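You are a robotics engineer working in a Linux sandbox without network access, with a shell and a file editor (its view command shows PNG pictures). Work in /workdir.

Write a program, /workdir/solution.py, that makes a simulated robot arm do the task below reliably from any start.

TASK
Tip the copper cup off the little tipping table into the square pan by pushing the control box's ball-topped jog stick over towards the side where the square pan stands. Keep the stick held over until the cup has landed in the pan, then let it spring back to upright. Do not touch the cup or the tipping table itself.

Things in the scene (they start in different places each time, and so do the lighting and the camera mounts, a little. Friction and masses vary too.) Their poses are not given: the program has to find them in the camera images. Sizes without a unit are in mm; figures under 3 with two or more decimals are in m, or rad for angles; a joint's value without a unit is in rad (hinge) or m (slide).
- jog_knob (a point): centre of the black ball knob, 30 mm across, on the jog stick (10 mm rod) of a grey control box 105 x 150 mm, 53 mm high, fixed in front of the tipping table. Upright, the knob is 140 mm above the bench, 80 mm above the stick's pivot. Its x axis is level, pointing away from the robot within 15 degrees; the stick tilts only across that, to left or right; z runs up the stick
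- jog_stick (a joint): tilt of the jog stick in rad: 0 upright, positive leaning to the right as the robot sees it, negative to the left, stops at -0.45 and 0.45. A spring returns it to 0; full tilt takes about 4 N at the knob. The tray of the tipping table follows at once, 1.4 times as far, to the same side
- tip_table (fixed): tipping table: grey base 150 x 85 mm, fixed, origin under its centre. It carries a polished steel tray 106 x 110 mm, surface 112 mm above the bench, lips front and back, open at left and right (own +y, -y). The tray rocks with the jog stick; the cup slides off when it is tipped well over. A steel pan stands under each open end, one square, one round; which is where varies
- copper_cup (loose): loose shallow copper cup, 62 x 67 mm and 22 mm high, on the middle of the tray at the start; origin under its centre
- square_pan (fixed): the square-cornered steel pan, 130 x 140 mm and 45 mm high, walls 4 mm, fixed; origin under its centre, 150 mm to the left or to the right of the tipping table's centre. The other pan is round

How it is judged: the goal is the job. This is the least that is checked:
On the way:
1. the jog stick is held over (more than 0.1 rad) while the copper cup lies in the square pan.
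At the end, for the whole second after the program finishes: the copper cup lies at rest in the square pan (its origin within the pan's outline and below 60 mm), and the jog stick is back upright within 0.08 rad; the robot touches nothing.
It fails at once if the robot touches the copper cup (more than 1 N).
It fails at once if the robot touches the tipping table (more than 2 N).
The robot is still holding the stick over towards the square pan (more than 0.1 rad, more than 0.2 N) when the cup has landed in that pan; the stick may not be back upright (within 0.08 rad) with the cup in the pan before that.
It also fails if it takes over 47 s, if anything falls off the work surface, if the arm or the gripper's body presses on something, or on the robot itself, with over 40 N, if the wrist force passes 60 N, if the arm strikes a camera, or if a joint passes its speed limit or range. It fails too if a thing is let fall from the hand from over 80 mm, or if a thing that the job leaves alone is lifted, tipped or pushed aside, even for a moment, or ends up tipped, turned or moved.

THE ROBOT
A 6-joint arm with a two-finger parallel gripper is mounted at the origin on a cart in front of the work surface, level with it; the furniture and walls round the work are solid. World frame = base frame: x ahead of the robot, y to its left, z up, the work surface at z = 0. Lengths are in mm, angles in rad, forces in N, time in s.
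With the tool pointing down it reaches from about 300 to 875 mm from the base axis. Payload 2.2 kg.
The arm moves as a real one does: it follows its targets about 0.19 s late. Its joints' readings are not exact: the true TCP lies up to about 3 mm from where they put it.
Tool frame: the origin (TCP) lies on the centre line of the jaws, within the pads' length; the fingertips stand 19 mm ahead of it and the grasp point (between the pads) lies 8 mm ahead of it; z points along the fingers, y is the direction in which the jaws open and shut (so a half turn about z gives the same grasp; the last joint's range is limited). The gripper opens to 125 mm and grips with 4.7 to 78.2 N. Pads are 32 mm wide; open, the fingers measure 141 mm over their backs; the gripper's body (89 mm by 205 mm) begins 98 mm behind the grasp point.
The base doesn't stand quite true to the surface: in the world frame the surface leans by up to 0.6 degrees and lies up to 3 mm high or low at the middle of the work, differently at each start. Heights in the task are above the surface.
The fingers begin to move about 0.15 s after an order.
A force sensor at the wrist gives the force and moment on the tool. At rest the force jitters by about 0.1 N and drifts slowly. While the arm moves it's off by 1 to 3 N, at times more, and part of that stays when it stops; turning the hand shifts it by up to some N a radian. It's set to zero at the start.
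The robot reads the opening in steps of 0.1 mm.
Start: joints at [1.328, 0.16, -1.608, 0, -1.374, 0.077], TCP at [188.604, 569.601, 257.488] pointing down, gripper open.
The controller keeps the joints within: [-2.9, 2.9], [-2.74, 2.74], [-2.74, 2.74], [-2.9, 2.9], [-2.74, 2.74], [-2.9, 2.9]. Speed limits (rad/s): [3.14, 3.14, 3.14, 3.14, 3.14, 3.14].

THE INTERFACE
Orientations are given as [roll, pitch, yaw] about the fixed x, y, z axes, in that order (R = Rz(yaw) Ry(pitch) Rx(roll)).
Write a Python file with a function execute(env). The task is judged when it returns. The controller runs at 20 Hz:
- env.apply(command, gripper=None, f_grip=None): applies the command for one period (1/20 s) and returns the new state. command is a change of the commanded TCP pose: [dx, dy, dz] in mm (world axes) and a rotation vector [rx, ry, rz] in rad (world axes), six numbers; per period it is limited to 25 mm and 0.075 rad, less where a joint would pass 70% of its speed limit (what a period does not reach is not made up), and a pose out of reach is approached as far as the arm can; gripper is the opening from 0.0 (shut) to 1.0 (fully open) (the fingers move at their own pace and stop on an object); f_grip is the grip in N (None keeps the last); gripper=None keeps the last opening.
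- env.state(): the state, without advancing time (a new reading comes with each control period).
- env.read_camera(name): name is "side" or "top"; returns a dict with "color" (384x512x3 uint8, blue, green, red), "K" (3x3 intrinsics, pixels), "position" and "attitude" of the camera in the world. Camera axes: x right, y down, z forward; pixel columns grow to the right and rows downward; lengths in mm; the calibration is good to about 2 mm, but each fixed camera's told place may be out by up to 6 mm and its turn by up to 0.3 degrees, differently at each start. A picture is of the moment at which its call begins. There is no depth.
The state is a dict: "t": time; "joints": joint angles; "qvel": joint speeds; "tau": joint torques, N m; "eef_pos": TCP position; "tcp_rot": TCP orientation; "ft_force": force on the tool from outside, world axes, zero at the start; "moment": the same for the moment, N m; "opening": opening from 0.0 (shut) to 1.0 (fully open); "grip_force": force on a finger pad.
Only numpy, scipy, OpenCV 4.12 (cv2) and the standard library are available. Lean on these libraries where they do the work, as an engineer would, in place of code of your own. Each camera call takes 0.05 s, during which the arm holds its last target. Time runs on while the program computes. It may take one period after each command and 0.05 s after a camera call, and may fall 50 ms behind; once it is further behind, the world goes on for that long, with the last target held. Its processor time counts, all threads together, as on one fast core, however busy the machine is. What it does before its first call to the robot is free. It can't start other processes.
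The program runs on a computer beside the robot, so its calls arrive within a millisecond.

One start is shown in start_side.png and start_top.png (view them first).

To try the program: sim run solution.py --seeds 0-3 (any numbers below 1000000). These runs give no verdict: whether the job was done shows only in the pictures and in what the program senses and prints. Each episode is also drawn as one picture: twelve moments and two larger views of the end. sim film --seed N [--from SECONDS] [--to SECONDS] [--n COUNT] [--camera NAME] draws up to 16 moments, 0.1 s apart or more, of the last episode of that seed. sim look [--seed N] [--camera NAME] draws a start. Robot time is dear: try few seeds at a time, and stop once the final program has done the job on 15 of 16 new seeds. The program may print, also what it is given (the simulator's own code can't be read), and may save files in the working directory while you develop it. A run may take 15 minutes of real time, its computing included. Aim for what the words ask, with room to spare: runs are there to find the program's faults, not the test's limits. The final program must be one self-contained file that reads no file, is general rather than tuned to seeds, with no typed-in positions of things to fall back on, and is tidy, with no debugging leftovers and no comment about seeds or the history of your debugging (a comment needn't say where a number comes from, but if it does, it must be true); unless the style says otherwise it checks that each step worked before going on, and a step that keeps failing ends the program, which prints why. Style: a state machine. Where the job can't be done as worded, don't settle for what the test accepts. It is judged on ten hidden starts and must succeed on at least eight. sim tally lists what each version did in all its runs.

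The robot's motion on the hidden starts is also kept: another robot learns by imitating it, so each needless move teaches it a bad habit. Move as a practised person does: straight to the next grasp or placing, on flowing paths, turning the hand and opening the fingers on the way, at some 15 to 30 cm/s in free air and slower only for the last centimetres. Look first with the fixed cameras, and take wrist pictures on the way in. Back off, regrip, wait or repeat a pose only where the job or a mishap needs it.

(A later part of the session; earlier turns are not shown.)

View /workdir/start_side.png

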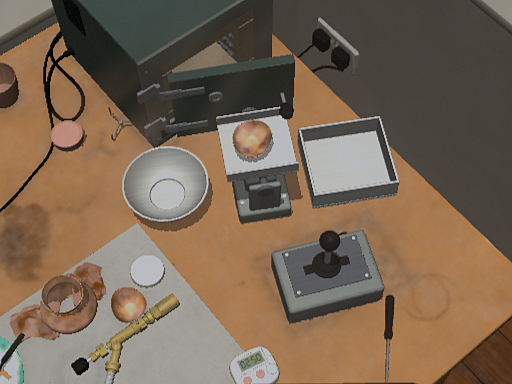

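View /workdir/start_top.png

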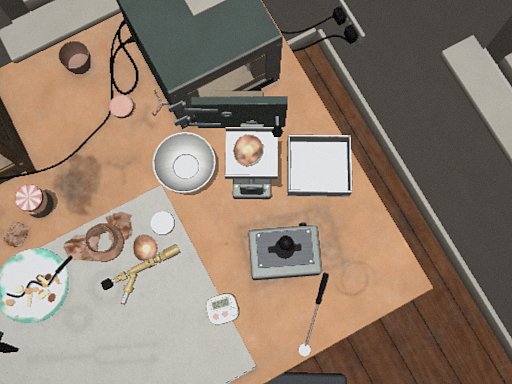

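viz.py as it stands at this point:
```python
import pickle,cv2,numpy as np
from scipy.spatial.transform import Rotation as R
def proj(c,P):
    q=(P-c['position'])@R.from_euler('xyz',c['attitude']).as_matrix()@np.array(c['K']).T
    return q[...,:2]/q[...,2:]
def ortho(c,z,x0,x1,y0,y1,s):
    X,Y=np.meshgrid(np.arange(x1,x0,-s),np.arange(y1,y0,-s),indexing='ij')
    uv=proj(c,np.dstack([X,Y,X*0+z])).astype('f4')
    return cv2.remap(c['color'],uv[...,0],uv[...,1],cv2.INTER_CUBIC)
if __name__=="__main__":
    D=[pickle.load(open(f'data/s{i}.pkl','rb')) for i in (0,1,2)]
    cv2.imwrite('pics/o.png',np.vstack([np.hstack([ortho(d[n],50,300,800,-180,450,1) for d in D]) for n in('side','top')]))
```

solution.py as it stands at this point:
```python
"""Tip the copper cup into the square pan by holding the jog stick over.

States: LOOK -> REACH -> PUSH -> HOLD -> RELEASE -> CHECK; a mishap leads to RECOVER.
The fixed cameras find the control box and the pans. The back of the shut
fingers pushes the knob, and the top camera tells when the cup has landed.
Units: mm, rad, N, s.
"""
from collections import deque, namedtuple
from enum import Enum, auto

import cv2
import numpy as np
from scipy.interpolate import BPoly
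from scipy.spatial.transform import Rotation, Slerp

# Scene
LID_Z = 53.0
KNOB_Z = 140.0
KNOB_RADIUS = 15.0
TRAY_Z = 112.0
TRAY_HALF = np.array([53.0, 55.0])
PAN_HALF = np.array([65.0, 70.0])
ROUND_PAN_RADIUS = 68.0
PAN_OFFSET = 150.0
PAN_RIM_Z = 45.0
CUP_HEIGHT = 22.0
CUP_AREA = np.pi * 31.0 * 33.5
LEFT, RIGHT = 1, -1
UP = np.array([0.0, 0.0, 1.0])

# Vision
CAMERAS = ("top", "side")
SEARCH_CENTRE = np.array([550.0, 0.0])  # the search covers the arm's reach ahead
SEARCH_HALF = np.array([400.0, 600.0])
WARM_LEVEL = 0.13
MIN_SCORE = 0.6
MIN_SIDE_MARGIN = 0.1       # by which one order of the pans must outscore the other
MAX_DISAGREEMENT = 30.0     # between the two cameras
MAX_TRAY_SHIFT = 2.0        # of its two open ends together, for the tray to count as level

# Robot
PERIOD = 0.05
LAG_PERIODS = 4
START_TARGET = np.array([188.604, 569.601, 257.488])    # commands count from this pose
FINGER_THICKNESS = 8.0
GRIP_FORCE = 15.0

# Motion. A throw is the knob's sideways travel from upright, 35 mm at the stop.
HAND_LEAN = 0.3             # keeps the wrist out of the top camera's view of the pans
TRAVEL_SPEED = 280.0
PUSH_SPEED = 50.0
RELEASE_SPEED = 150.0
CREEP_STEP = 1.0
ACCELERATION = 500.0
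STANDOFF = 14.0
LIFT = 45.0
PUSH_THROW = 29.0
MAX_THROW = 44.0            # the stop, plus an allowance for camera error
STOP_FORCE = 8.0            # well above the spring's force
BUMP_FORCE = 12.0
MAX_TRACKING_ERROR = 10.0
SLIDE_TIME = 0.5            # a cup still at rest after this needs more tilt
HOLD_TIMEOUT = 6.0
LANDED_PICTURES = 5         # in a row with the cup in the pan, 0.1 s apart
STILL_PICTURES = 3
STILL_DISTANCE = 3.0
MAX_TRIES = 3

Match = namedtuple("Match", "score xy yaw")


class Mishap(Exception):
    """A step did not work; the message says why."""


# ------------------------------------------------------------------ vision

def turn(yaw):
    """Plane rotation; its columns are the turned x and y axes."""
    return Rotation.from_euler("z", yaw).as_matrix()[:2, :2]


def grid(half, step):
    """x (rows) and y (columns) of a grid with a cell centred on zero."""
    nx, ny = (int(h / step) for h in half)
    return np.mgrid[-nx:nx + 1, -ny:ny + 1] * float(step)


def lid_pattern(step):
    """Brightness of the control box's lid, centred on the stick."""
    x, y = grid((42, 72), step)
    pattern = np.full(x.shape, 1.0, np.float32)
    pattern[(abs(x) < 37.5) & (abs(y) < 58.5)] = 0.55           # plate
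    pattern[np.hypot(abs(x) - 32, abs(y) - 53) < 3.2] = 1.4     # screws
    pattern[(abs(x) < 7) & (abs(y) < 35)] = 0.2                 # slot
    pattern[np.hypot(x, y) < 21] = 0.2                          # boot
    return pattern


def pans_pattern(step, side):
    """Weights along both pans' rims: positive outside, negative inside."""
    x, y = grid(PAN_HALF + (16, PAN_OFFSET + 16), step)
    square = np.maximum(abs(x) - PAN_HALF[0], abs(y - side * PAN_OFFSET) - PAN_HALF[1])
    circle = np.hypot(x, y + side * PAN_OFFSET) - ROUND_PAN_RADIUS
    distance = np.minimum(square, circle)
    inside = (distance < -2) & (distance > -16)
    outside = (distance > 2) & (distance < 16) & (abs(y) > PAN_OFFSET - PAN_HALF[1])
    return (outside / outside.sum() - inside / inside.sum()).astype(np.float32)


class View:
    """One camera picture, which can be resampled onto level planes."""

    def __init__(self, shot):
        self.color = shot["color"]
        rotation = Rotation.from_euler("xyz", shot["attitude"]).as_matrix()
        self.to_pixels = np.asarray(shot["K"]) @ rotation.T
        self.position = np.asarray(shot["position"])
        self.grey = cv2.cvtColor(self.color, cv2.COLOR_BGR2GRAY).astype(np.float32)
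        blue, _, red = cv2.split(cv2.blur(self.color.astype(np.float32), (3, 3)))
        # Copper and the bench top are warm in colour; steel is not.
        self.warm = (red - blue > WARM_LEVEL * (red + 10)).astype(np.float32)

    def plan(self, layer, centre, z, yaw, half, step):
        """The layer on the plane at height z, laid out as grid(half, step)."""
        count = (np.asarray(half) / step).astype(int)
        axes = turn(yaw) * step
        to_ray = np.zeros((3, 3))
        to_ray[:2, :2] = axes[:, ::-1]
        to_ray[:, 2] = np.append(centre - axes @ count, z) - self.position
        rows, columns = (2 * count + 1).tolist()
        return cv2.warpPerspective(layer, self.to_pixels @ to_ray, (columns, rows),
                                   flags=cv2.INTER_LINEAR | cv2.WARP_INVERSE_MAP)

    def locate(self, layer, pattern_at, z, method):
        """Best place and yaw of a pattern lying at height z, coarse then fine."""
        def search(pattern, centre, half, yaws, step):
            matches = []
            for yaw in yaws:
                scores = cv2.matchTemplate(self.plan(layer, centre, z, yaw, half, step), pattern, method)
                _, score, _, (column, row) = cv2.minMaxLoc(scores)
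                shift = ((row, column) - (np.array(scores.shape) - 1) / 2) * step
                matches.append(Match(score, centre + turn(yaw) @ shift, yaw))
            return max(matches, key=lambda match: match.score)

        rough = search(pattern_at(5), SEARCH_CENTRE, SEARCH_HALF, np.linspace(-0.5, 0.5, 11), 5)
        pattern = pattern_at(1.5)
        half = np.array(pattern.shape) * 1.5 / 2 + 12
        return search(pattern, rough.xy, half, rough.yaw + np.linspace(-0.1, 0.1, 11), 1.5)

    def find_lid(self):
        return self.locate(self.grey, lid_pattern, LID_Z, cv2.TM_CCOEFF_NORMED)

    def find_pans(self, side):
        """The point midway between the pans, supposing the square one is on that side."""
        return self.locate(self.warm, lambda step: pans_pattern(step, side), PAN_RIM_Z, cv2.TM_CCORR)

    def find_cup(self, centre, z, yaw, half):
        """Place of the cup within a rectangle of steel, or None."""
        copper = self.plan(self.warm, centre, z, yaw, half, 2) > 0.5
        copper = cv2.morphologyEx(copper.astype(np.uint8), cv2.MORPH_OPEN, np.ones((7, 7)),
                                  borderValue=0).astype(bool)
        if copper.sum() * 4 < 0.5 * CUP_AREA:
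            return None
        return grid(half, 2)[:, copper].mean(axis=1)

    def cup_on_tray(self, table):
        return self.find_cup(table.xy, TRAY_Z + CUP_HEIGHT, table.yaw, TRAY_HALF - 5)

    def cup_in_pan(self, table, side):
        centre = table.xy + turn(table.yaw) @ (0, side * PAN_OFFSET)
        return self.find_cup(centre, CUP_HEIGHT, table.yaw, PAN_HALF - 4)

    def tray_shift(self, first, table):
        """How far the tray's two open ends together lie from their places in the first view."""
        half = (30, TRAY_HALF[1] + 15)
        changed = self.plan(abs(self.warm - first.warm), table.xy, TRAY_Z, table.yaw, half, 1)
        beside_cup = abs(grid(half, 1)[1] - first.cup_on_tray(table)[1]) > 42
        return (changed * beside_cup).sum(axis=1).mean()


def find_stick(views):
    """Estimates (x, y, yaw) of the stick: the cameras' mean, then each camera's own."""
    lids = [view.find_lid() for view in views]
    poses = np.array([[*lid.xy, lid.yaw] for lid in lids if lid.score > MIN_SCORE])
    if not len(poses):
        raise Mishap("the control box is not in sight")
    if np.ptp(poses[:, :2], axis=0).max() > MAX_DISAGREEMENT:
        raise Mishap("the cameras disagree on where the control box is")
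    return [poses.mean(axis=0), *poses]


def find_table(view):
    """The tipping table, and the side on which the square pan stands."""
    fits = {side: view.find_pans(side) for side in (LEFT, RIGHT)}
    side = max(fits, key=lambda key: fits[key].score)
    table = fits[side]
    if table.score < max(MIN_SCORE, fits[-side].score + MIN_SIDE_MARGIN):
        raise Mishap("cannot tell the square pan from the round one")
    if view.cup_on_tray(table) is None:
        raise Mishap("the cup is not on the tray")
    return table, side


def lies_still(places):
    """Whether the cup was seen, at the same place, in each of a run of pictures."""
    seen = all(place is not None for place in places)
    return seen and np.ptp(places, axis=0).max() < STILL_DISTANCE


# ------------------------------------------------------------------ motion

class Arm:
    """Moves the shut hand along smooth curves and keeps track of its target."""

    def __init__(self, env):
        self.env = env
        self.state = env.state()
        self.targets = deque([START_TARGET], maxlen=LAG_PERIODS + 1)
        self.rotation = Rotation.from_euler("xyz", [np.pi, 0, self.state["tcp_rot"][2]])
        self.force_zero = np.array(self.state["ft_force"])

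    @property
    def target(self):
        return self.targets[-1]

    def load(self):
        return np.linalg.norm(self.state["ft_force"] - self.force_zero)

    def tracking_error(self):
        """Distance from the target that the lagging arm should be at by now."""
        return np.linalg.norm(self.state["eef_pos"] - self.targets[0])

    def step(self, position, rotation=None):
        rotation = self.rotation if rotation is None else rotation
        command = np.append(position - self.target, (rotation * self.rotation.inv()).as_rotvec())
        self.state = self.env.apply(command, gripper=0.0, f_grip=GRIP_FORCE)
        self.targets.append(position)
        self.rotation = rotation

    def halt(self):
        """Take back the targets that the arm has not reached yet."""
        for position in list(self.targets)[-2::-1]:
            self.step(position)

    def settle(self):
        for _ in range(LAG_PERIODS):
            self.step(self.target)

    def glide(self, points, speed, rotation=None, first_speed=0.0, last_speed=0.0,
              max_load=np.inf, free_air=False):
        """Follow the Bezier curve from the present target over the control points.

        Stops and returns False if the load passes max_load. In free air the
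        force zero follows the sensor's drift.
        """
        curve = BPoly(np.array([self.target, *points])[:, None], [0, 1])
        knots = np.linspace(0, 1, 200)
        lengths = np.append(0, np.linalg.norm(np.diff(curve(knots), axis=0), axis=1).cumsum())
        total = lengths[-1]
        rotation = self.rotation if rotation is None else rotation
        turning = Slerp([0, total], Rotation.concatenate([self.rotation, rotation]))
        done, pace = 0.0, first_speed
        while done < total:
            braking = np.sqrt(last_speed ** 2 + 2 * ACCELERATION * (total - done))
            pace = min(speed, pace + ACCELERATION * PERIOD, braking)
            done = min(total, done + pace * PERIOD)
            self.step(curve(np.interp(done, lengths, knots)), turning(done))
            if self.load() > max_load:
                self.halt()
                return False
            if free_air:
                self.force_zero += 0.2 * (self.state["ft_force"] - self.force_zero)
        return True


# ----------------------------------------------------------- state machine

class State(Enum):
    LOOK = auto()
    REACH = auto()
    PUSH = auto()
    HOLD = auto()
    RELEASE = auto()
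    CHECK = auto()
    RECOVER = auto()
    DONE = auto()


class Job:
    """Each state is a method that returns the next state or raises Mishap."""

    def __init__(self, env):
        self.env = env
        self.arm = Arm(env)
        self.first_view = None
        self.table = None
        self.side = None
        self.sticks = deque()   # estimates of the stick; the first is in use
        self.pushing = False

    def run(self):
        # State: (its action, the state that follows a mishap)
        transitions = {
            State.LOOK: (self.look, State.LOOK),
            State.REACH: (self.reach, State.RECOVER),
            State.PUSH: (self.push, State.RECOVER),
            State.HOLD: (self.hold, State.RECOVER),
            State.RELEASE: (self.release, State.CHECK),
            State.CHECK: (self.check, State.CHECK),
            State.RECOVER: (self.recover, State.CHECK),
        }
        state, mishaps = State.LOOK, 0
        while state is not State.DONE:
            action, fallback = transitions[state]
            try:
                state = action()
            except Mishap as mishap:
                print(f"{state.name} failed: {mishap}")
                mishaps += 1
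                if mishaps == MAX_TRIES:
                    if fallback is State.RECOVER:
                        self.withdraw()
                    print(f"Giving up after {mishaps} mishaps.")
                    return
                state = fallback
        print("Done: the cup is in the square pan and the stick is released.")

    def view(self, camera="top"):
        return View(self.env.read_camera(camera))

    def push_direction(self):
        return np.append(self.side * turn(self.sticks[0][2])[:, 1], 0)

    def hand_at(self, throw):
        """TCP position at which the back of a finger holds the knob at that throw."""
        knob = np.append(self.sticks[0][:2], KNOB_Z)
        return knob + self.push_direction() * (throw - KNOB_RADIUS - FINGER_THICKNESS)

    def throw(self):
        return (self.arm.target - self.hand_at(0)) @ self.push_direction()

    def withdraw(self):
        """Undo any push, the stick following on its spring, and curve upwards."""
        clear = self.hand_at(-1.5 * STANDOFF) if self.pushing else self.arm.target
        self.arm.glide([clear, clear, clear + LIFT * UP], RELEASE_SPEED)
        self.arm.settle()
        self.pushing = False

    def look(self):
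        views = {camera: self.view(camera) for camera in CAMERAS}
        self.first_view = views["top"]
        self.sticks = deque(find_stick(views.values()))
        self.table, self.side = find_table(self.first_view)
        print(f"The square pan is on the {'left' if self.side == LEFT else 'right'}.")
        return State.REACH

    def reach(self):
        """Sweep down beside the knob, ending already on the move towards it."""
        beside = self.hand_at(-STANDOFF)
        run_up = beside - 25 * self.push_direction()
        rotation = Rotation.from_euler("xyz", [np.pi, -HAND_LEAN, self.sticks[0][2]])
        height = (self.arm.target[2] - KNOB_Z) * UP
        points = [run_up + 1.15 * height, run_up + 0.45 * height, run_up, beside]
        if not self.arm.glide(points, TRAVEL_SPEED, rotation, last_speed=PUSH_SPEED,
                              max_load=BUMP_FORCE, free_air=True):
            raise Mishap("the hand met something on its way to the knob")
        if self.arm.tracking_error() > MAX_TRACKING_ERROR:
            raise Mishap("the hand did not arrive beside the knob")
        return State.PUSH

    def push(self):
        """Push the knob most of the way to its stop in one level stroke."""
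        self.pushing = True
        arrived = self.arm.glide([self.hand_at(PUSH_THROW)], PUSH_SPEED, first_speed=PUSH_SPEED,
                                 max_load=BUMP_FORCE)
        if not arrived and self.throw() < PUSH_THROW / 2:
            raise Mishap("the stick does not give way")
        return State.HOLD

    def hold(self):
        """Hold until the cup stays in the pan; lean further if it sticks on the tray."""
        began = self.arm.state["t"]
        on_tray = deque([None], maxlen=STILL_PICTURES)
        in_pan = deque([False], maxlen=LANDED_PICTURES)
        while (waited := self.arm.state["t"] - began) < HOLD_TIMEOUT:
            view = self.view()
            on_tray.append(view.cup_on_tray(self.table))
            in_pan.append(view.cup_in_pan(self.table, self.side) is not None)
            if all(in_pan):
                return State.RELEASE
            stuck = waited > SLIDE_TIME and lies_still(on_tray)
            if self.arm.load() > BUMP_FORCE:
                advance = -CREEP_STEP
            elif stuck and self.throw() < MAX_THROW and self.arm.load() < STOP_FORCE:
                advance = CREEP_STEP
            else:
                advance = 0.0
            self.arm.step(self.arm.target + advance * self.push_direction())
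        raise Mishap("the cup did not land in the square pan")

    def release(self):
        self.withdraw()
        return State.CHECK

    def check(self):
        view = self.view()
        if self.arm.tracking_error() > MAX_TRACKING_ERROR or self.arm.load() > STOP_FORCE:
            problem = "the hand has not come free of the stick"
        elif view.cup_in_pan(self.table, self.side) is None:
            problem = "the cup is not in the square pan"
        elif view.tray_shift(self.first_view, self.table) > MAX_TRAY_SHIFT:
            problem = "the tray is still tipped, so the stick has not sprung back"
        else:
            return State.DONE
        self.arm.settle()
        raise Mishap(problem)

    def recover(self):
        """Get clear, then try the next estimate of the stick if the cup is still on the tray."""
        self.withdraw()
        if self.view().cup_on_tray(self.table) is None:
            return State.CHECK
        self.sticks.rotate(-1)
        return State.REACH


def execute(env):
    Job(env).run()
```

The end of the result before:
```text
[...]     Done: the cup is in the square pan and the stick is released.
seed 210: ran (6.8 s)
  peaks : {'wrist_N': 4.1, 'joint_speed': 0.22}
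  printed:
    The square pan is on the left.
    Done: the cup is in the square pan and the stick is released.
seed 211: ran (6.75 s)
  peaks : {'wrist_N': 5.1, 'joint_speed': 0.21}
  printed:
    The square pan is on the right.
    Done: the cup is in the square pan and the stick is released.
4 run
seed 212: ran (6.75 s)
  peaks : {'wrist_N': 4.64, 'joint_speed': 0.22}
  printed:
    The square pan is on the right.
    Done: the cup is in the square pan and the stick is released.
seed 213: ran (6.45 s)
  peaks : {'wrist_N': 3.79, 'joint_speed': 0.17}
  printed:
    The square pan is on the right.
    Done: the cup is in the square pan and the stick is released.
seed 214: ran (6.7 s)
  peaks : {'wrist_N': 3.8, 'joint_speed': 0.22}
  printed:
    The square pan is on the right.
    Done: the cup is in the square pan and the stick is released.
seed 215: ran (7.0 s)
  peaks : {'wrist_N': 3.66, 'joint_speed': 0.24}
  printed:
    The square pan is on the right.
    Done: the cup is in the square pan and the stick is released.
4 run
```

```bash
cd /workdir; python3 - <<'E'
import cv2,re,numpy as np
T=[]
for s,f in re.findall(r'seed (\d+) drawn, picture: (\S+)',open('final.txt').read()):
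    im=cv2.imread(f); t=np.hstack([im[225:450,900:1120],im[450:675,0:220],cv2.resize(im[740:1040,130:450],(240,225))]); cv2.putText(t,s,(450,20),0,.6,(0,255,255),2); T.append(t)
cv2.imwrite('pics/o.png',np.vstack([np.hstack(T[k:k+2]) for k in range(0,16,2)]))
E
sim film --seed 203 --from 3.3 --to 5.6 --n 16; sim tally; sed -n 1,75p solution.py
```

View /workdir/pics/o.png

```text
picture: /workdir/pics/part_1_203.png
version 1, capture.py: 6 runs, on seeds 0-5; peak wrist force 1 N, highest fall 0 mm
version 2, exp.py: 1 runs, on seeds 0; peak wrist force 7 N, highest fall 41 mm
version 3, dev.py: 2 runs, on seeds 0-1; peak wrist force 6 N, highest fall 44 mm
version 4, inj_a.py: 1 runs, on seeds 2; peak wrist force 2 N, highest fall 44 mm
version 5, inj_b.py: 1 runs, on seeds 3; peak wrist force 7 N, highest fall 31 mm
version 6, inj_c.py: 1 runs, on seeds 4; peak wrist force 5 N, highest fall 44 mm
version 7, solution.py: 6 runs, on seeds 100-105; peak wrist force 5 N, highest fall 55 mm
version 8, dev.py: 2 runs, on seeds 102-103; peak wrist force 5 N, highest fall 38 mm
version 9, solution.py as it stands: 16 runs, on seeds 200-215; peak wrist force 12 N, highest fall 54 mm
"""Tip the copper cup into the square pan by holding the jog stick over.

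States: LOOK -> REACH -> PUSH -> HOLD -> RELEASE -> CHECK; a mishap leads to RECOVER.
The fixed cameras find the control box and the pans. The back of the shut
fingers pushes the knob, and the top camera tells when the cup has landed.
Units: mm, rad, N, s.
"""
from collections import deque, namedtuple
from enum import Enum, auto

import cv2
import numpy as np
from scipy.interpolate import BPoly
from scipy.spatial.transform import Rotation, Slerp

# Scene
LID_Z = 53.0
KNOB_Z = 140.0
KNOB_RADIUS = 15.0
TRAY_Z = 112.0
TRAY_HALF = np.array([53.0, 55.0])
PAN_HALF = np.array([65.0, 70.0])
ROUND_PAN_RADIUS = 68.0
PAN_OFFSET = 150.0
PAN_RIM_Z = 45.0
CUP_HEIGHT = 22.0
CUP_AREA = np.pi * 31.0 * 33.5
LEFT, RIGHT = 1, -1
UP = np.array([0.0, 0.0, 1.0])

# Vision
CAMERAS = ("top", "side")
SEARCH_CENTRE = np.array([550.0, 0.0])  # the search covers the arm's reach ahead
SEARCH_HALF = np.array([400.0, 600.0])
WARM_LEVEL = 0.13
MIN_SCORE = 0.6
MIN_SIDE_MARGIN = 0.1       # by which one order of the pans must outscore the other
MAX_DISAGREEMENT = 30.0     # between the two cameras
MAX_TRAY_SHIFT = 2.0        # of its two open ends together, for the tray to count as level

# Robot
PERIOD = 0.05
LAG_PERIODS = 4
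START_TARGET = np.array([188.604, 569.601, 257.488])    # commands count from this pose
FINGER_THICKNESS = 8.0
GRIP_FORCE = 15.0

# Motion. A throw is the knob's sideways travel from upright, 35 mm at the stop.
HAND_LEAN = 0.3             # keeps the wrist out of the top camera's view of the pans
TRAVEL_SPEED = 280.0
PUSH_SPEED = 50.0
RELEASE_SPEED = 150.0
CREEP_STEP = 1.0
ACCELERATION = 500.0
STANDOFF = 14.0
LIFT = 45.0
PUSH_THROW = 29.0
MAX_THROW = 44.0            # the stop, plus an allowance for camera error
STOP_FORCE = 8.0            # well above the spring's force
BUMP_FORCE = 12.0
MAX_TRACKING_ERROR = 10.0
SLIDE_TIME = 0.5            # a cup still at rest after this needs more tilt
HOLD_TIMEOUT = 6.0
LANDED_PICTURES = 5         # in a row with the cup in the pan, 0.1 s apart
STILL_PICTURES = 3
STILL_DISTANCE = 3.0
MAX_TRIES = 3

Match = namedtuple("Match", "score xy yaw")


class Mishap(Exception):
    """A step did not work; the message says why."""
```

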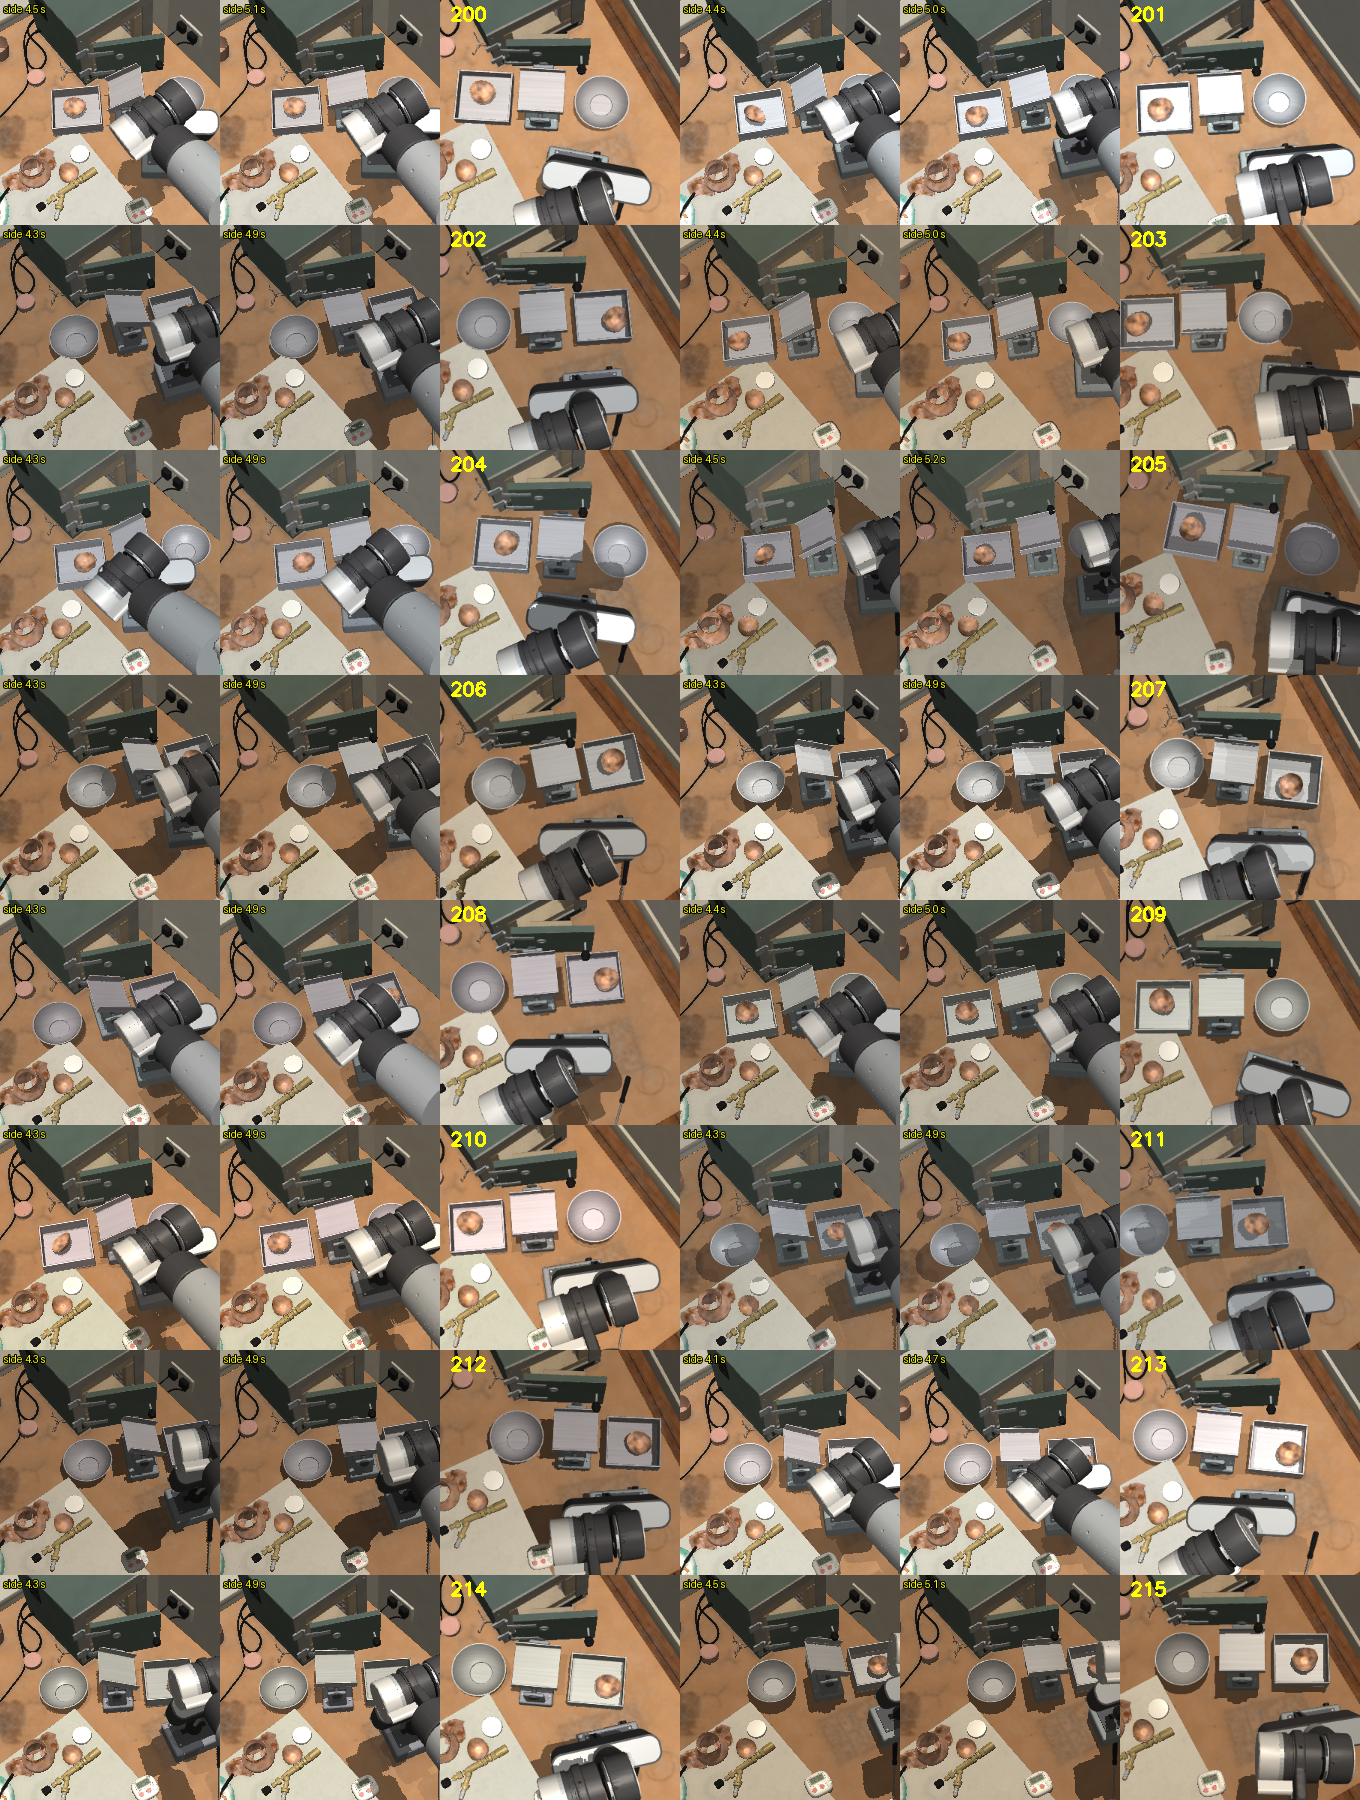

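```bash
cd /workdir; python3 - <<'E'
import cv2,re,numpy as np,subprocess
for s,T in re.findall(r'seed (\d+): ran \(([\d.]+) s',open('final.txt').read()):
    T=float(T); o=subprocess.run(f'sim film --seed {s} --from {T-2.25:.2f} --to {T:.2f} --n 16 --camera top',shell=True,capture_output=True,text=True)
    m=re.search(r'picture: (\S+)',o.stdout)
    if not m: print(s,o.stdout,o.stderr); break
    im=cv2.imread(m[1]).astype(int); F=[im[r*225:(r+1)*225,c*300:(c+1)*300][62:122,65:220] for r in range(4) for c in range(4)]
    print(s,m[1][-16:],[int((abs(f-F[-1]).max(2)>20)[((f[...,2]-f[...,0])>30)&((F[-1][...,2]-F[-1][...,0])>30)].sum()) for f in F])
E
```

View /workdir/pics/part_1_203.png

```text
200 s/part_2_200.png [75, 75, 68, 51, 50, 32, 26, 15, 7, 14, 2, 2, 14, 12, 2, 0]
201 s/part_3_201.png [172, 134, 51, 53, 44, 42, 23, 11, 7, 3, 3, 8, 8, 3, 4, 0]
202 s/part_4_202.png [64, 59, 32, 31, 25, 16, 6, 2, 1, 2, 1, 0, 0, 1, 1, 0]
203 s/part_5_203.png [627, 601, 520, 315, 249, 62, 38, 22, 18, 8, 3, 0, 1, 1, 1, 0]
204 s/part_6_204.png [351, 328, 286, 165, 112, 35, 20, 13, 11, 2, 2, 6, 4, 2, 1, 0]
205 s/part_7_205.png [424, 401, 266, 182, 62, 39, 7, 12, 8, 4, 2, 1, 1, 7, 4, 0]
206 s/part_8_206.png [26, 17, 14, 18, 15, 17, 8, 12, 2, 4, 11, 8, 9, 11, 1, 0]
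207 s/part_9_207.png [62, 51, 43, 37, 27, 20, 13, 15, 11, 7, 9, 1, 2, 7, 7, 0]
208 /part_10_208.png [86, 78, 43, 42, 25, 19, 8, 7, 3, 8, 2, 9, 8, 3, 7, 0]
209 /part_11_209.png [56, 56, 43, 26, 21, 11, 16, 5, 5, 2, 1, 8, 7, 0, 2, 0]
210 /part_12_210.png [152, 88, 73, 61, 60, 42, 17, 18, 10, 9, 7, 8, 11, 10, 2, 0]
211 /part_13_211.png [25, 16, 27, 21, 9, 7, 5, 5, 2, 3, 1, 11, 11, 1, 1, 0]
212 /part_14_212.png [64, 53, 39, 36, 22, 20, 14, 7, 7, 2, 3, 8, 9, 5, 8, 0]
213 /part_15_213.png [122, 120, 56, 44, 29, 20, 5, 4, 1, 1, 1, 0, 0, 0, 0, 0]
214 /part_16_214.png [87, 72, 55, 56, 47, 14, 9, 0, 5, 3, 1, 4, 5, 4, 1, 0]
215 /part_17_215.png [129, 120, 64, 47, 45, 17, 20, 15, 8, 3, 2, 0, 6, 6, 5, 0]
```

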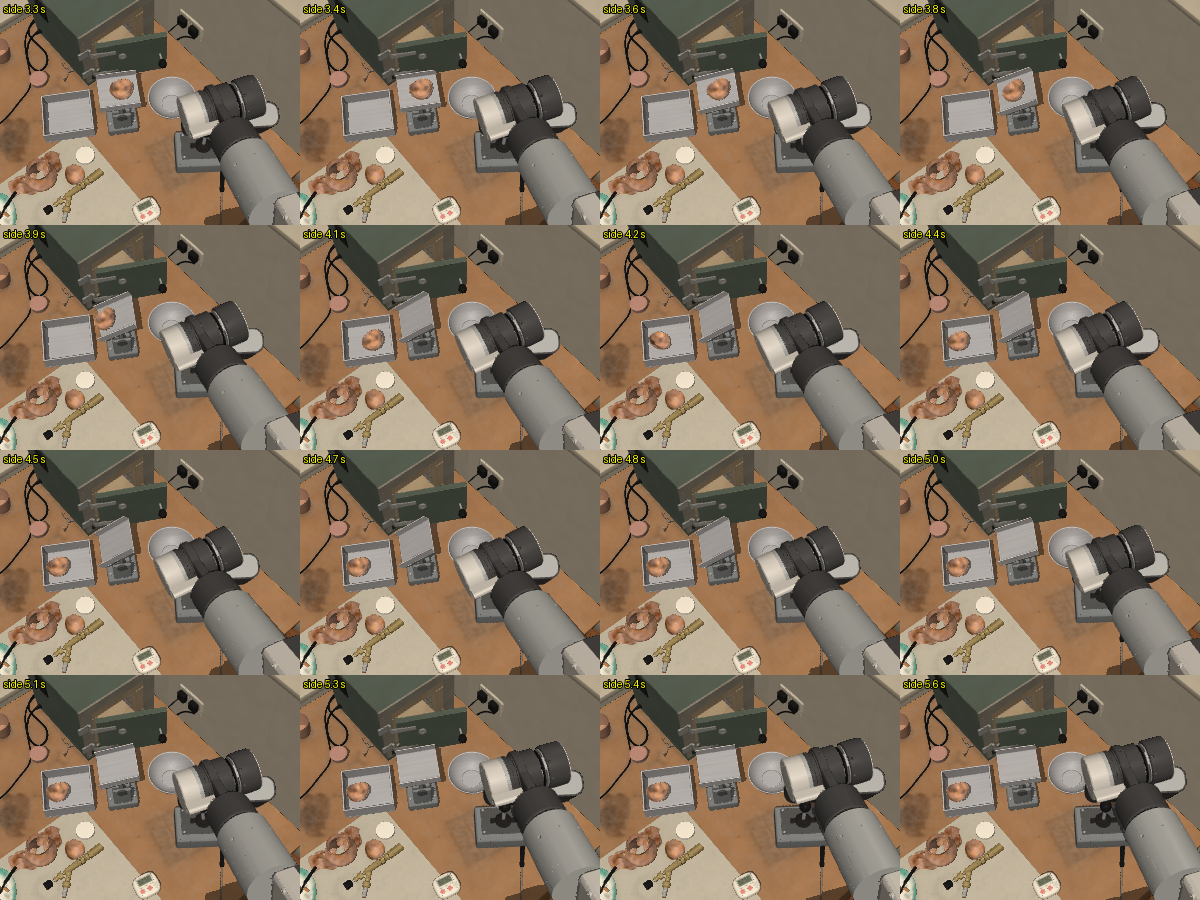

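```bash
cd /workdir; python3 - <<'E'
import cv2,numpy as np
for k in range(16):
    im=cv2.imread(f'pics/part_{k+2}_{200+k}.png').astype(int); F=[im[r*225:(r+1)*225,c*300:(c+1)*300][55:130,55:230] for r in range(4) for c in range(4)]
    L=F[-1]; n,lab,st,_=cv2.connectedComponentsWithStats(((L[...,2]-L[...,0])>.2*(L[...,2]+10)).astype('u1'))
    c=[i for i in range(1,n) if 13<st[i,2]<22 and 13<st[i,3]<22 and st[i,4]>170]
    m=cv2.dilate(np.isin(lab,c).astype('u1'),np.ones((3,3)))>0
    print(200+k,len(c),m.sum(),[int((abs(f-L).max(2)>12)[m].sum()) for f in F])
E
```

```text
200 1 276 [32, 11, 5, 14, 27, 6, 27, 24, 11, 26, 9, 10, 27, 25, 4, 0]
201 1 266 [205, 159, 27, 12, 19, 18, 24, 6, 16, 7, 14, 23, 23, 10, 10, 0]
202 1 281 [2, 3, 3, 2, 2, 3, 3, 2, 2, 4, 4, 2, 2, 5, 5, 0]
203 1 287 [20, 27, 11, 27, 17, 23, 22, 23, 26, 10, 4, 4, 4, 7, 8, 0]
204 1 269 [41, 16, 25, 21, 18, 18, 15, 18, 18, 2, 5, 16, 16, 13, 3, 0]
205 1 280 [42, 26, 18, 23, 1, 15, 10, 11, 10, 13, 1, 20, 20, 11, 4, 0]
206 1 277 [45, 14, 25, 32, 12, 33, 11, 28, 4, 13, 31, 25, 26, 30, 1, 0]
207 1 281 [60, 26, 30, 47, 16, 16, 14, 29, 18, 11, 21, 5, 6, 27, 25, 0]
208 1 271 [30, 23, 26, 25, 15, 11, 1, 5, 7, 21, 6, 25, 22, 11, 19, 0]
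209 1 288 [36, 32, 24, 4, 31, 11, 31, 4, 18, 8, 4, 30, 27, 1, 12, 0]
210 1 276 [125, 8, 27, 16, 15, 27, 3, 27, 12, 16, 12, 15, 25, 20, 2, 0]
211 1 267 [99, 68, 71, 52, 13, 14, 11, 11, 4, 10, 4, 32, 33, 6, 3, 0]
212 1 282 [60, 39, 28, 28, 12, 12, 25, 10, 18, 3, 5, 26, 24, 14, 18, 0]
213 1 283 [18, 8, 1, 0, 0, 0, 0, 0, 0, 0, 0, 0, 0, 0, 0, 0]
214 1 290 [80, 35, 13, 15, 19, 18, 20, 3, 21, 15, 7, 19, 13, 5, 7, 0]
215 2 561 [25, 27, 20, 0, 26, 7, 18, 22, 9, 6, 8, 0, 11, 11, 11, 0]
```

```bash
cd /workdir; cat solution.py > watch.py; cat >> watch.py <<'E'

def execute(env):
    import pickle
    j=Job(env); j.run(); c=j.table.xy+turn(j.table.yaw)@((0,j.side*150)+j.view().cup_in_pan(j.table,j.side)); out=[]
    for k in range(300):
        t=env.state()['t']; v=j.view(); out.append((t,v.plan(v.color,c,22,j.table.yaw,(44,44),2)))
    pickle.dump(out,open(f'data/watch{j.side}.pkl','wb'))
E
sim run watch.py --seeds 200; sim run watch.py --seeds 206
cat > wa.py <<'E'
import pickle,numpy as np,cv2
np.set_printoptions(linewidth=200,suppress=True)
for s in (1,-1):
    o=pickle.load(open(f'data/watch{s}.pkl','rb')); g=np.mgrid[-22:23,-22:23]*2.; C=[]
    for t,im in o:
        f=im.astype('f4'); w=np.clip(((f[...,2]-f[...,0])/(f[...,2]+10)-.06)/.14,0,1)*(np.hypot(*g)<39); C.append((g*w).sum((1,2))/w.sum())
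    C=np.array(C); C-=C[-40:].mean(0); print(o[0][0],o[-1][0]); print(C[:30].T.round(2)); print('std/s',C.reshape(-1,20,2).std(1).T.round(3))
E
python3 wa.py
```

```text
seed 200: ran (22.05 s)
  peaks (forces smoothed over 0.04 s; joint_speed as a share of its limit): {'wrist_N': 5.39, 'joint_speed': 0.21}
  printed:
    The square pan is on the left.
    Done: the cup is in the square pan and the stick is released.
seed 200 drawn, picture: /workdir/pics/film_37_200.png
1 run
seed 206: ran (21.75 s)
  peaks (forces smoothed over 0.04 s; joint_speed as a share of its limit): {'wrist_N': 4.5, 'joint_speed': 0.19}
  printed:
    The square pan is on the right.
    Done: the cup is in the square pan and the stick is released.
seed 206 drawn, picture: /workdir/pics/film_38_206.png
1 run
5.75 20.7
[[-0.01 -0.19  0.04  0.07 -0.15 -0.04  0.15 -0.01 -0.16  0.09  0.08 -0.16 -0.07  0.07  0.06 -0.17 -0.01  0.08 -0.01 -0.16  0.03  0.09 -0.   -0.13  0.03  0.11 -0.02 -0.11  0.06  0.08]
 [-0.01 -0.14 -0.   -0.03 -0.13 -0.   -0.02 -0.03 -0.13  0.   -0.01 -0.12 -0.04 -0.01 -0.01 -0.12  0.   -0.02  0.01 -0.15 -0.   -0.02 -0.02 -0.1  -0.   -0.02 -0.01 -0.1  -0.   -0.04]]
std/s [[0.104 0.069 0.046 0.04  0.034 0.032 0.021 0.016 0.015 0.025 0.017 0.023 0.02  0.016 0.015]
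 [0.055 0.03  0.025 0.018 0.018 0.021 0.017 0.015 0.015 0.019 0.017 0.016 0.016 0.014 0.011]]
5.45 20.4
[[-0.03 -0.01  0.01 -0.02 -0.05  0.    0.02 -0.05  0.    0.05  0.02 -0.04  0.02  0.   -0.03 -0.    0.06 -0.   -0.05 -0.01  0.03 -0.02 -0.03  0.02 -0.01 -0.03 -0.02  0.01  0.03 -0.04]
 [ 0.25  0.14 -0.03  0.09  0.24  0.06  0.03  0.33  0.02  0.03  0.09  0.26  0.05  0.01  0.24  0.08  0.09  0.02  0.24  0.    0.08  0.13  0.23  0.01  0.04  0.17  0.17  0.06 -0.    0.19]]
std/s [[0.03  0.021 0.018 0.021 0.023 0.013 0.025 0.022 0.015 0.013 0.016 0.011 0.015 0.015 0.012]
 [0.104 0.073 0.073 0.069 0.053 0.043 0.024 0.022 0.026 0.018 0.02  0.019 0.019 0.016 0.016]]
```

```bash
cd /workdir; cp solution.py v9.py; python3 - <<'E'
s=open('solution.py').read()
def rep(a,b):
    global s
    assert s.count(a)==1,a
    s=s.replace(a,b)
rep("RELEASE -> CHECK; a mishap leads to RECOVER.","RELEASE -> SETTLE -> CHECK,\nwith RECOVER after a mishap at the stick.")
rep("        self.warm = (red - blue > WARM_LEVEL * (red + 10)).astype(np.float32)\n",
"        self.warmth = (red - blue) / (red + 10)\n        self.warm = (self.warmth > WARM_LEVEL).astype(np.float32)\n")
rep("borderValue=0).astype(bool)","borderValue=0)")
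rep("        return grid(half, 2)[:, copper].mean(axis=1)\n",
"""        # Graded weights at the cup's edge give its centre to a fraction of a pixel.
        weights = np.clip(self.plan(self.warmth, centre, z, yaw, half, 2) / WARM_LEVEL - 0.5, 0, 1)
        weights *= cv2.dilate(copper, np.ones((7, 7)))
        return (grid(half, 2) * weights).sum(axis=(1, 2)) / weights.sum()
""")
rep("MAX_TRIES = 3\n","REST_PICTURES = 8\nREST_SCATTER = 0.07         # of the cup's centre over those pictures\nSETTLE_TIMEOUT = 4.0\nMAX_TRIES = 3\n")
rep("    CHECK = auto()","    SETTLE = auto()\n    CHECK = auto()")
rep("            State.CHECK: (","            State.SETTLE: (self.settle, State.CHECK),\n            State.CHECK: (")
rep('''        self.withdraw()
        return State.CHECK

''','''        self.withdraw()
        return State.SETTLE

    def settle(self):
        """Watch until the cup has stopped rocking in the pan."""
        places = deque(maxlen=REST_PICTURES)
        for _ in range(round(SETTLE_TIMEOUT / PERIOD)):
            place = self.view().cup_in_pan(self.table, self.side)
            if place is None:
                raise Mishap("lost sight of the cup in the pan")
            places.append(place)
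            scatter = np.linalg.norm(np.std(places, axis=0))
            if len(places) == REST_PICTURES and scatter < REST_SCATTER:
                return State.CHECK
        raise Mishap(f"the cup still rocks by {scatter:.2f} mm")

''')
rep("    def settle(self):\n        for _ in range(LAG","    def catch_up(self):\n        for _ in range(LAG")
s=s.replace("self.arm.settle()","self.arm.catch_up()")
open('solution.py','w').write(s)
E
python3 - <<'E'
import pickle
from solution import *
for s in (1,-1):
    C=[]
    for t,im in pickle.load(open(f'data/watch{s}.pkl','rb')):
        v=View(dict(color=im,attitude=[0,0,0],K=np.eye(3),position=[0,0,0])); v.plan=lambda l,*a:l
        C.append(v.find_cup(0,0,0,(44,44)))
    print(np.linalg.norm(np.array(C[:240]).reshape(-1,8,2).std(1),axis=1).round(3))
E
sim run solution.py --seeds 300-303 > final.txt; sed 's/(forces smoothed.*limit)//' final.txt | grep -v drawn
```

```text
[0.128 0.136 0.109 0.084 0.068 0.06  0.053 0.045 0.037 0.05  0.042 0.043
 0.039 0.037 0.034 0.028 0.024 0.023 0.029 0.013 0.019 0.016 0.017 0.023
 0.027 0.02  0.022 0.022 0.03  0.018]
[0.139 0.114 0.118 0.094 0.082 0.095 0.073 0.085 0.07  0.068 0.062 0.063
 0.047 0.045 0.048 0.049 0.036 0.038 0.038 0.033 0.032 0.035 0.03  0.027
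 0.027 0.024 0.023 0.029 0.025 0.017]
seed 300: ran (8.55 s)
  peaks : {'wrist_N': 4.77, 'joint_speed': 0.22}
  printed:
    The square pan is on the left.
    Done: the cup is in the square pan and the stick is released.
seed 301: ran (11.15 s)
  peaks : {'wrist_N': 4.25, 'joint_speed': 0.26}
  printed:
    The square pan is on the left.
    SETTLE failed: the cup still rocks by 0.10 mm
    Done: the cup is in the square pan and the stick is released.
seed 302: ran (10.85 s, 0.05 s of it while the program computed)
  peaks : {'wrist_N': 5.42, 'joint_speed': 0.22}
  printed:
    The square pan is on the left.
    SETTLE failed: the cup still rocks by 0.08 mm
    Done: the cup is in the square pan and the stick is released.
seed 303: ran (9.2 s)
  peaks : {'wrist_N': 3.72, 'joint_speed': 0.19}
  printed:
    The square pan is on the right.
    Done: the cup is in the square pan and the stick is released.
4 run
```

```bash
cd /workdir; cat solution.py > watch.py; cat >> watch.py <<'E'

def _s(self):
    C=np.array([self.view().cup_in_pan(self.table,self.side) for _ in range(240)])
    print(np.linalg.norm(C.reshape(-1,20,2).std(1),axis=1).round(3).tolist()); print((C[:24]-C.mean(0)).T.round(2).tolist()); return State.CHECK
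Job.settle=_s
E
sim run watch.py --seeds 301-302
```

```text
seed 301: ran (19.15 s)
  peaks (forces smoothed over 0.04 s; joint_speed as a share of its limit): {'wrist_N': 4.25, 'joint_speed': 0.26}
  printed:
    The square pan is on the left.
    [0.201, 0.151, 0.124, 0.1, 0.067, 0.061, 0.061, 0.05, 0.042, 0.032, 0.032, 0.039]
    [[-0.31, 0.05, 0.17, -0.28, 0.03, 0.28, 0.02, -0.22, 0.18, 0.11, -0.25, 0.01, 0.22, 0.01, -0.29, 0.02, 0.23, -0.03, -0.18, 0.04, 0.17, -0.11, -0.16, 0.16], [0.15, -0.12, -0.05, 0.1, 0.01, -0.08, 0.0, 0.11, -0.07, -0.09, 0.12, -0.0, -0.08, -0.07, 0.14, -0.04, -0.05, 0.0, 0.11, -0.09, -0.06, 0.07, 0.13, -0.07]]
    Done: the cup is in the square pan and the stick is released.
seed 302: ran (18.8 s)
  peaks (forces smoothed over 0.04 s; joint_speed as a share of its limit): {'wrist_N': 5.42, 'joint_speed': 0.22}
  printed:
    The square pan is on the left.
    [0.168, 0.153, 0.115, 0.091, 0.057, 0.046, 0.031, 0.027, 0.023, 0.028, 0.027, 0.023]
    [[-0.02, 0.03, -0.1, -0.07, 0.03, -0.01, -0.08, -0.01, 0.01, -0.09, -0.01, 0.01, -0.01, -0.08, 0.01, -0.01, -0.1, -0.04, -0.01, 0.04, -0.09, 0.01, -0.02, -0.03], [0.02, -0.19, 0.21, 0.2, -0.19, 0.0, 0.26, -0.12, -0.12, 0.23, 0.0, -0.22, 0.03, 0.23, -0.13, -0.13, 0.23, 0.06, -0.18, -0.02, 0.23, -0.02, -0.15, 0.05]]
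    Done: the cup is in the square pan and the stick is released.
seed 301 drawn, picture: /workdir/pics/film_44_301.png
seed 302 drawn, picture: /workdir/pics/film_44_302.png
2 run
```

```bash
cd /workdir; sed -i 's/^SETTLE_TIMEOUT = 4.0/SETTLE_TIMEOUT = 10.0/; s/^REST_SCATTER = 0.07/REST_SCATTER = 0.08/' solution.py
: > final.txt; for r in 400-403 404-407 408-411 412-415; do sim run solution.py --seeds $r >> final.txt; grep -qiE "fail|giving|error" final.txt && break; done; sed 's/(forces smoothed.*limit)//' final.txt | grep -vE "drawn|printed|^4 run" | tr -s ' ' | tr -d '\n' | sed 's/seed /\nseed /g'; echo
python3 - <<'E'
import cv2,re,numpy as np
T=[]
for s,f in re.findall(r'seed (\d+) drawn, picture: (\S+)',open('final.txt').read()):
    im=cv2.imread(f); t=np.hstack([im[245:425,c+30:c+220] for c in (300,600,900)]+[cv2.resize(im[740:1040,120:460],(204,180))]); cv2.putText(t,s,(580,20),0,.6,(0,255,255),2); T.append(t)
cv2.imwrite('pics/o.png',np.vstack([np.hstack(T[k:k+2]) for k in range(0,len(T),2)]))
E
sim tally | tail -6
```

View /workdir/pics/o.png

```text

seed 400: ran (9.85 s) peaks : {'wrist_N': 5.05, 'joint_speed': 0.22} The square pan is on the left. Done: the cup is in the square pan and the stick is released.
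seed 401: ran (8.9 s) peaks : {'wrist_N': 3.29, 'joint_speed': 0.22} The square pan is on the right. Done: the cup is in the square pan and the stick is released.
seed 402: ran (7.15 s) peaks : {'wrist_N': 6.18, 'joint_speed': 0.2} The square pan is on the left. Done: the cup is in the square pan and the stick is released.
seed 403: ran (8.7 s) peaks : {'wrist_N': 5.43, 'joint_speed': 0.21} The square pan is on the left. Done: the cup is in the square pan and the stick is released.
seed 404: ran (9.0 s) peaks : {'wrist_N': 5.48, 'joint_speed': 0.2} The square pan is on the right. Done: the cup is in the square pan and the stick is released.
seed 405: ran (10.6 s) peaks : {'wrist_N': 6.53, 'joint_speed': 0.23} The square pan is on the right. Done: the cup is in the square pan and the stick is released.
seed 406: ran (9.55 s, 0.05 s of it while the program computed) peaks : {'wrist_N': 4.92, 'joint_speed': 0.26} The square pan is on the left. Done: the cup is in the square pan and the stick is released.
seed 407: ran (7.65 s) peaks : {'wrist_N': 4.81, 'joint_speed': 0.25} The square pan is on the left. Done: the cup is in the square pan and the stick is released.
seed 408: ran (9.95 s) peaks : {'wrist_N': 3.44, 'joint_speed': 0.2} The square pan is on the right. Done: the cup is in the square pan and the stick is released.
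seed 409: ran (10.05 s) peaks : {'wrist_N': 4.24, 'joint_speed': 0.25} The square pan is on the left. Done: the cup is in the square pan and the stick is released.
seed 410: ran (7.3 s) peaks : {'wrist_N': 2.71, 'joint_speed': 0.16} The square pan is on the right. Done: the cup is in the square pan and the stick is released.
seed 411: ran (7.7 s) peaks : {'wrist_N': 3.47, 'joint_speed': 0.17} The square pan is on the right. Done: the cup is in the square pan and the stick is released.
seed 412: ran (9.95 s) peaks : {'wrist_N': 6.22, 'joint_speed': 0.22} The square pan is on the left. Done: the cup is in the square pan and the stick is released.
seed 413: ran (9.4 s) peaks : {'wrist_N': 4.19, 'joint_speed': 0.18} The square pan is on the right. Done: the cup is in the square pan and the stick is released.
seed 414: ran (9.9 s) peaks : {'wrist_N': 6.62, 'joint_speed': 0.23} The square pan is on the left. Done: the cup is in the square pan and the stick is released.
seed 415: ran (8.05 s, 0.05 s of it while the program computed) peaks : {'wrist_N': 3.96, 'joint_speed': 0.17} The square pan is on the right. Done: the cup is in the square pan and the stick is released.
version 8, dev.py: 2 runs, on seeds 102-103; peak wrist force 5 N, highest fall 38 mm
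version 9, solution.py: 16 runs, on seeds 200-215; peak wrist force 12 N, highest fall 54 mm
version 10, watch.py: 2 runs, on seeds 200,206; peak wrist force 5 N, highest fall 42 mm
version 11, solution.py: 4 runs, on seeds 300-303; peak wrist force 5 N, highest fall 48 mm
version 12, watch.py: 2 runs, on seeds 301-302; peak wrist force 5 N, highest fall 46 mm
version 13, solution.py as it stands: 16 runs, on seeds 400-415; peak wrist force 7 N, highest fall 54 mm
```

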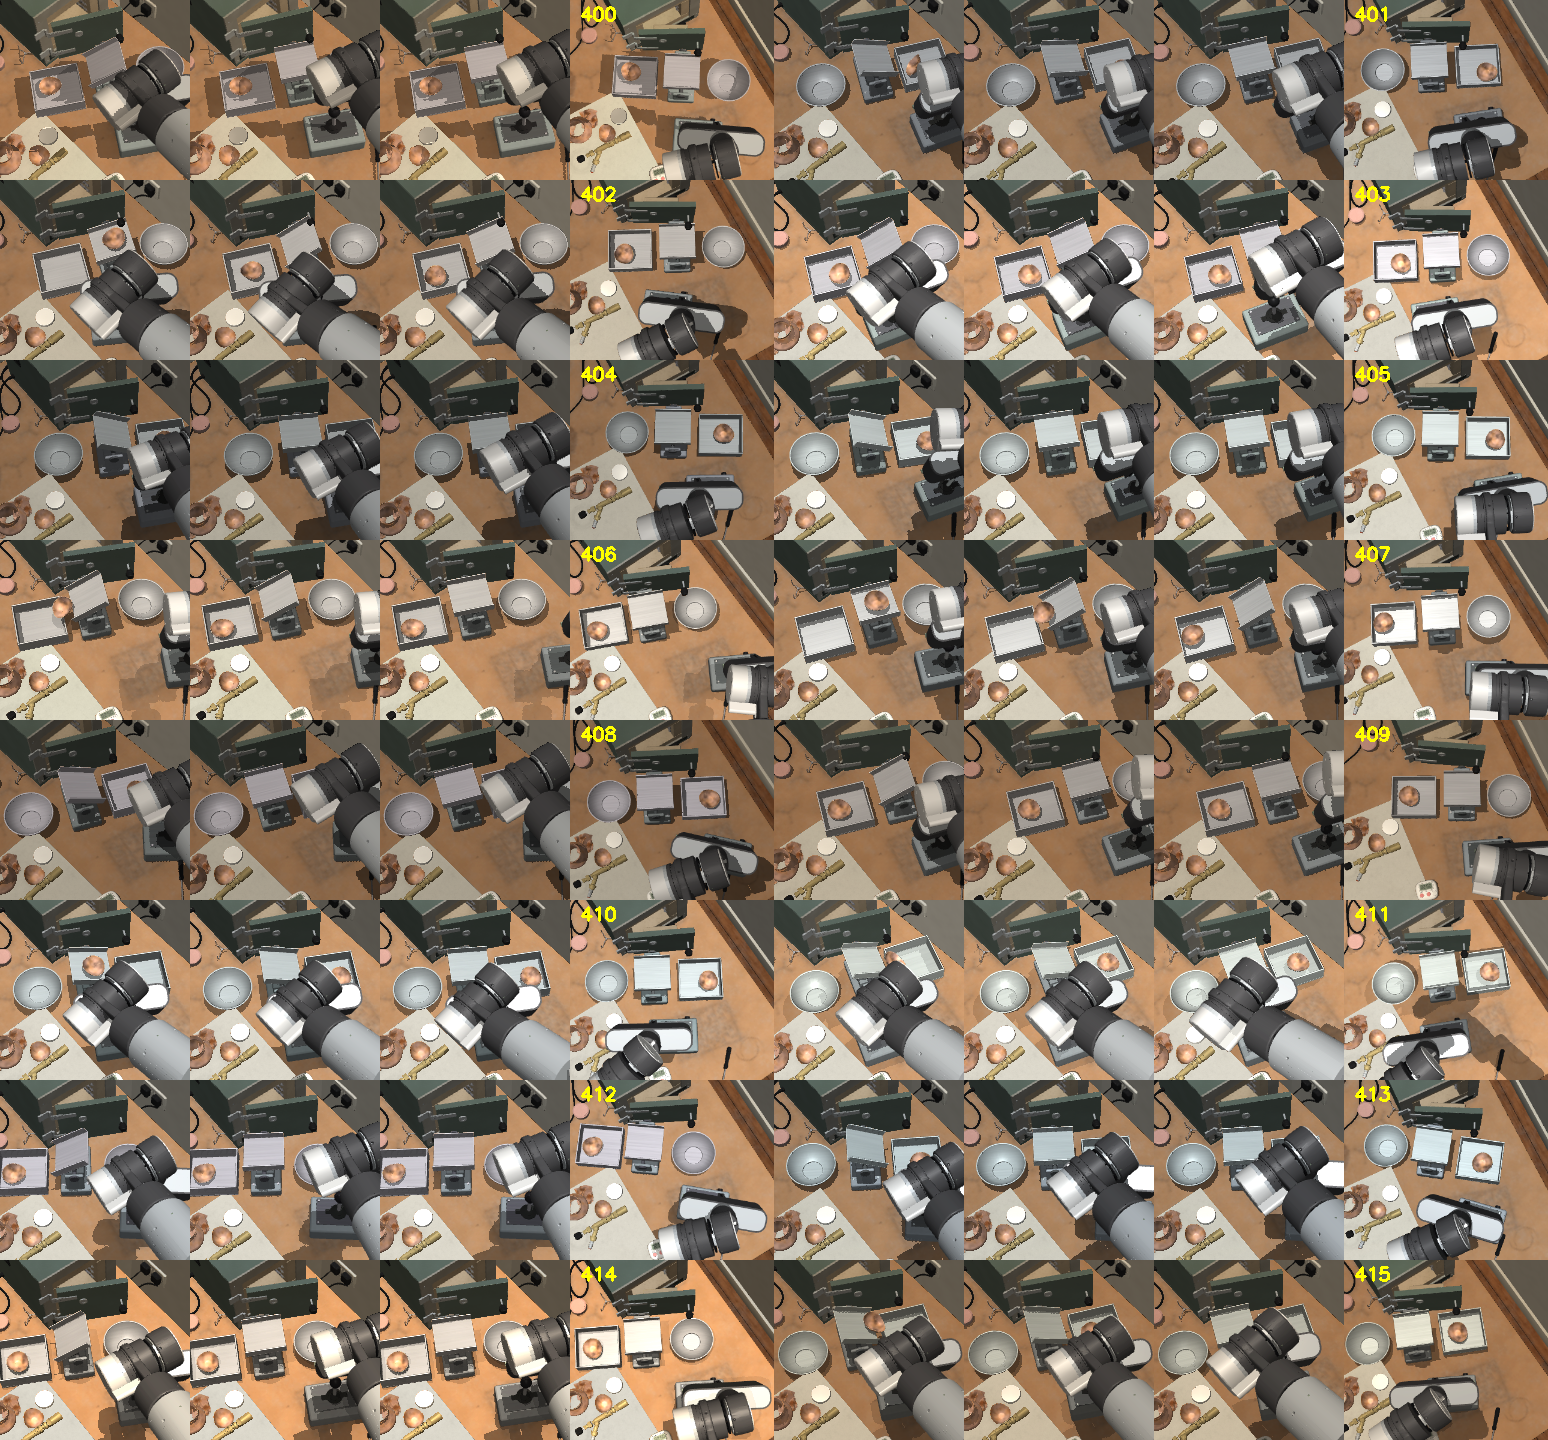

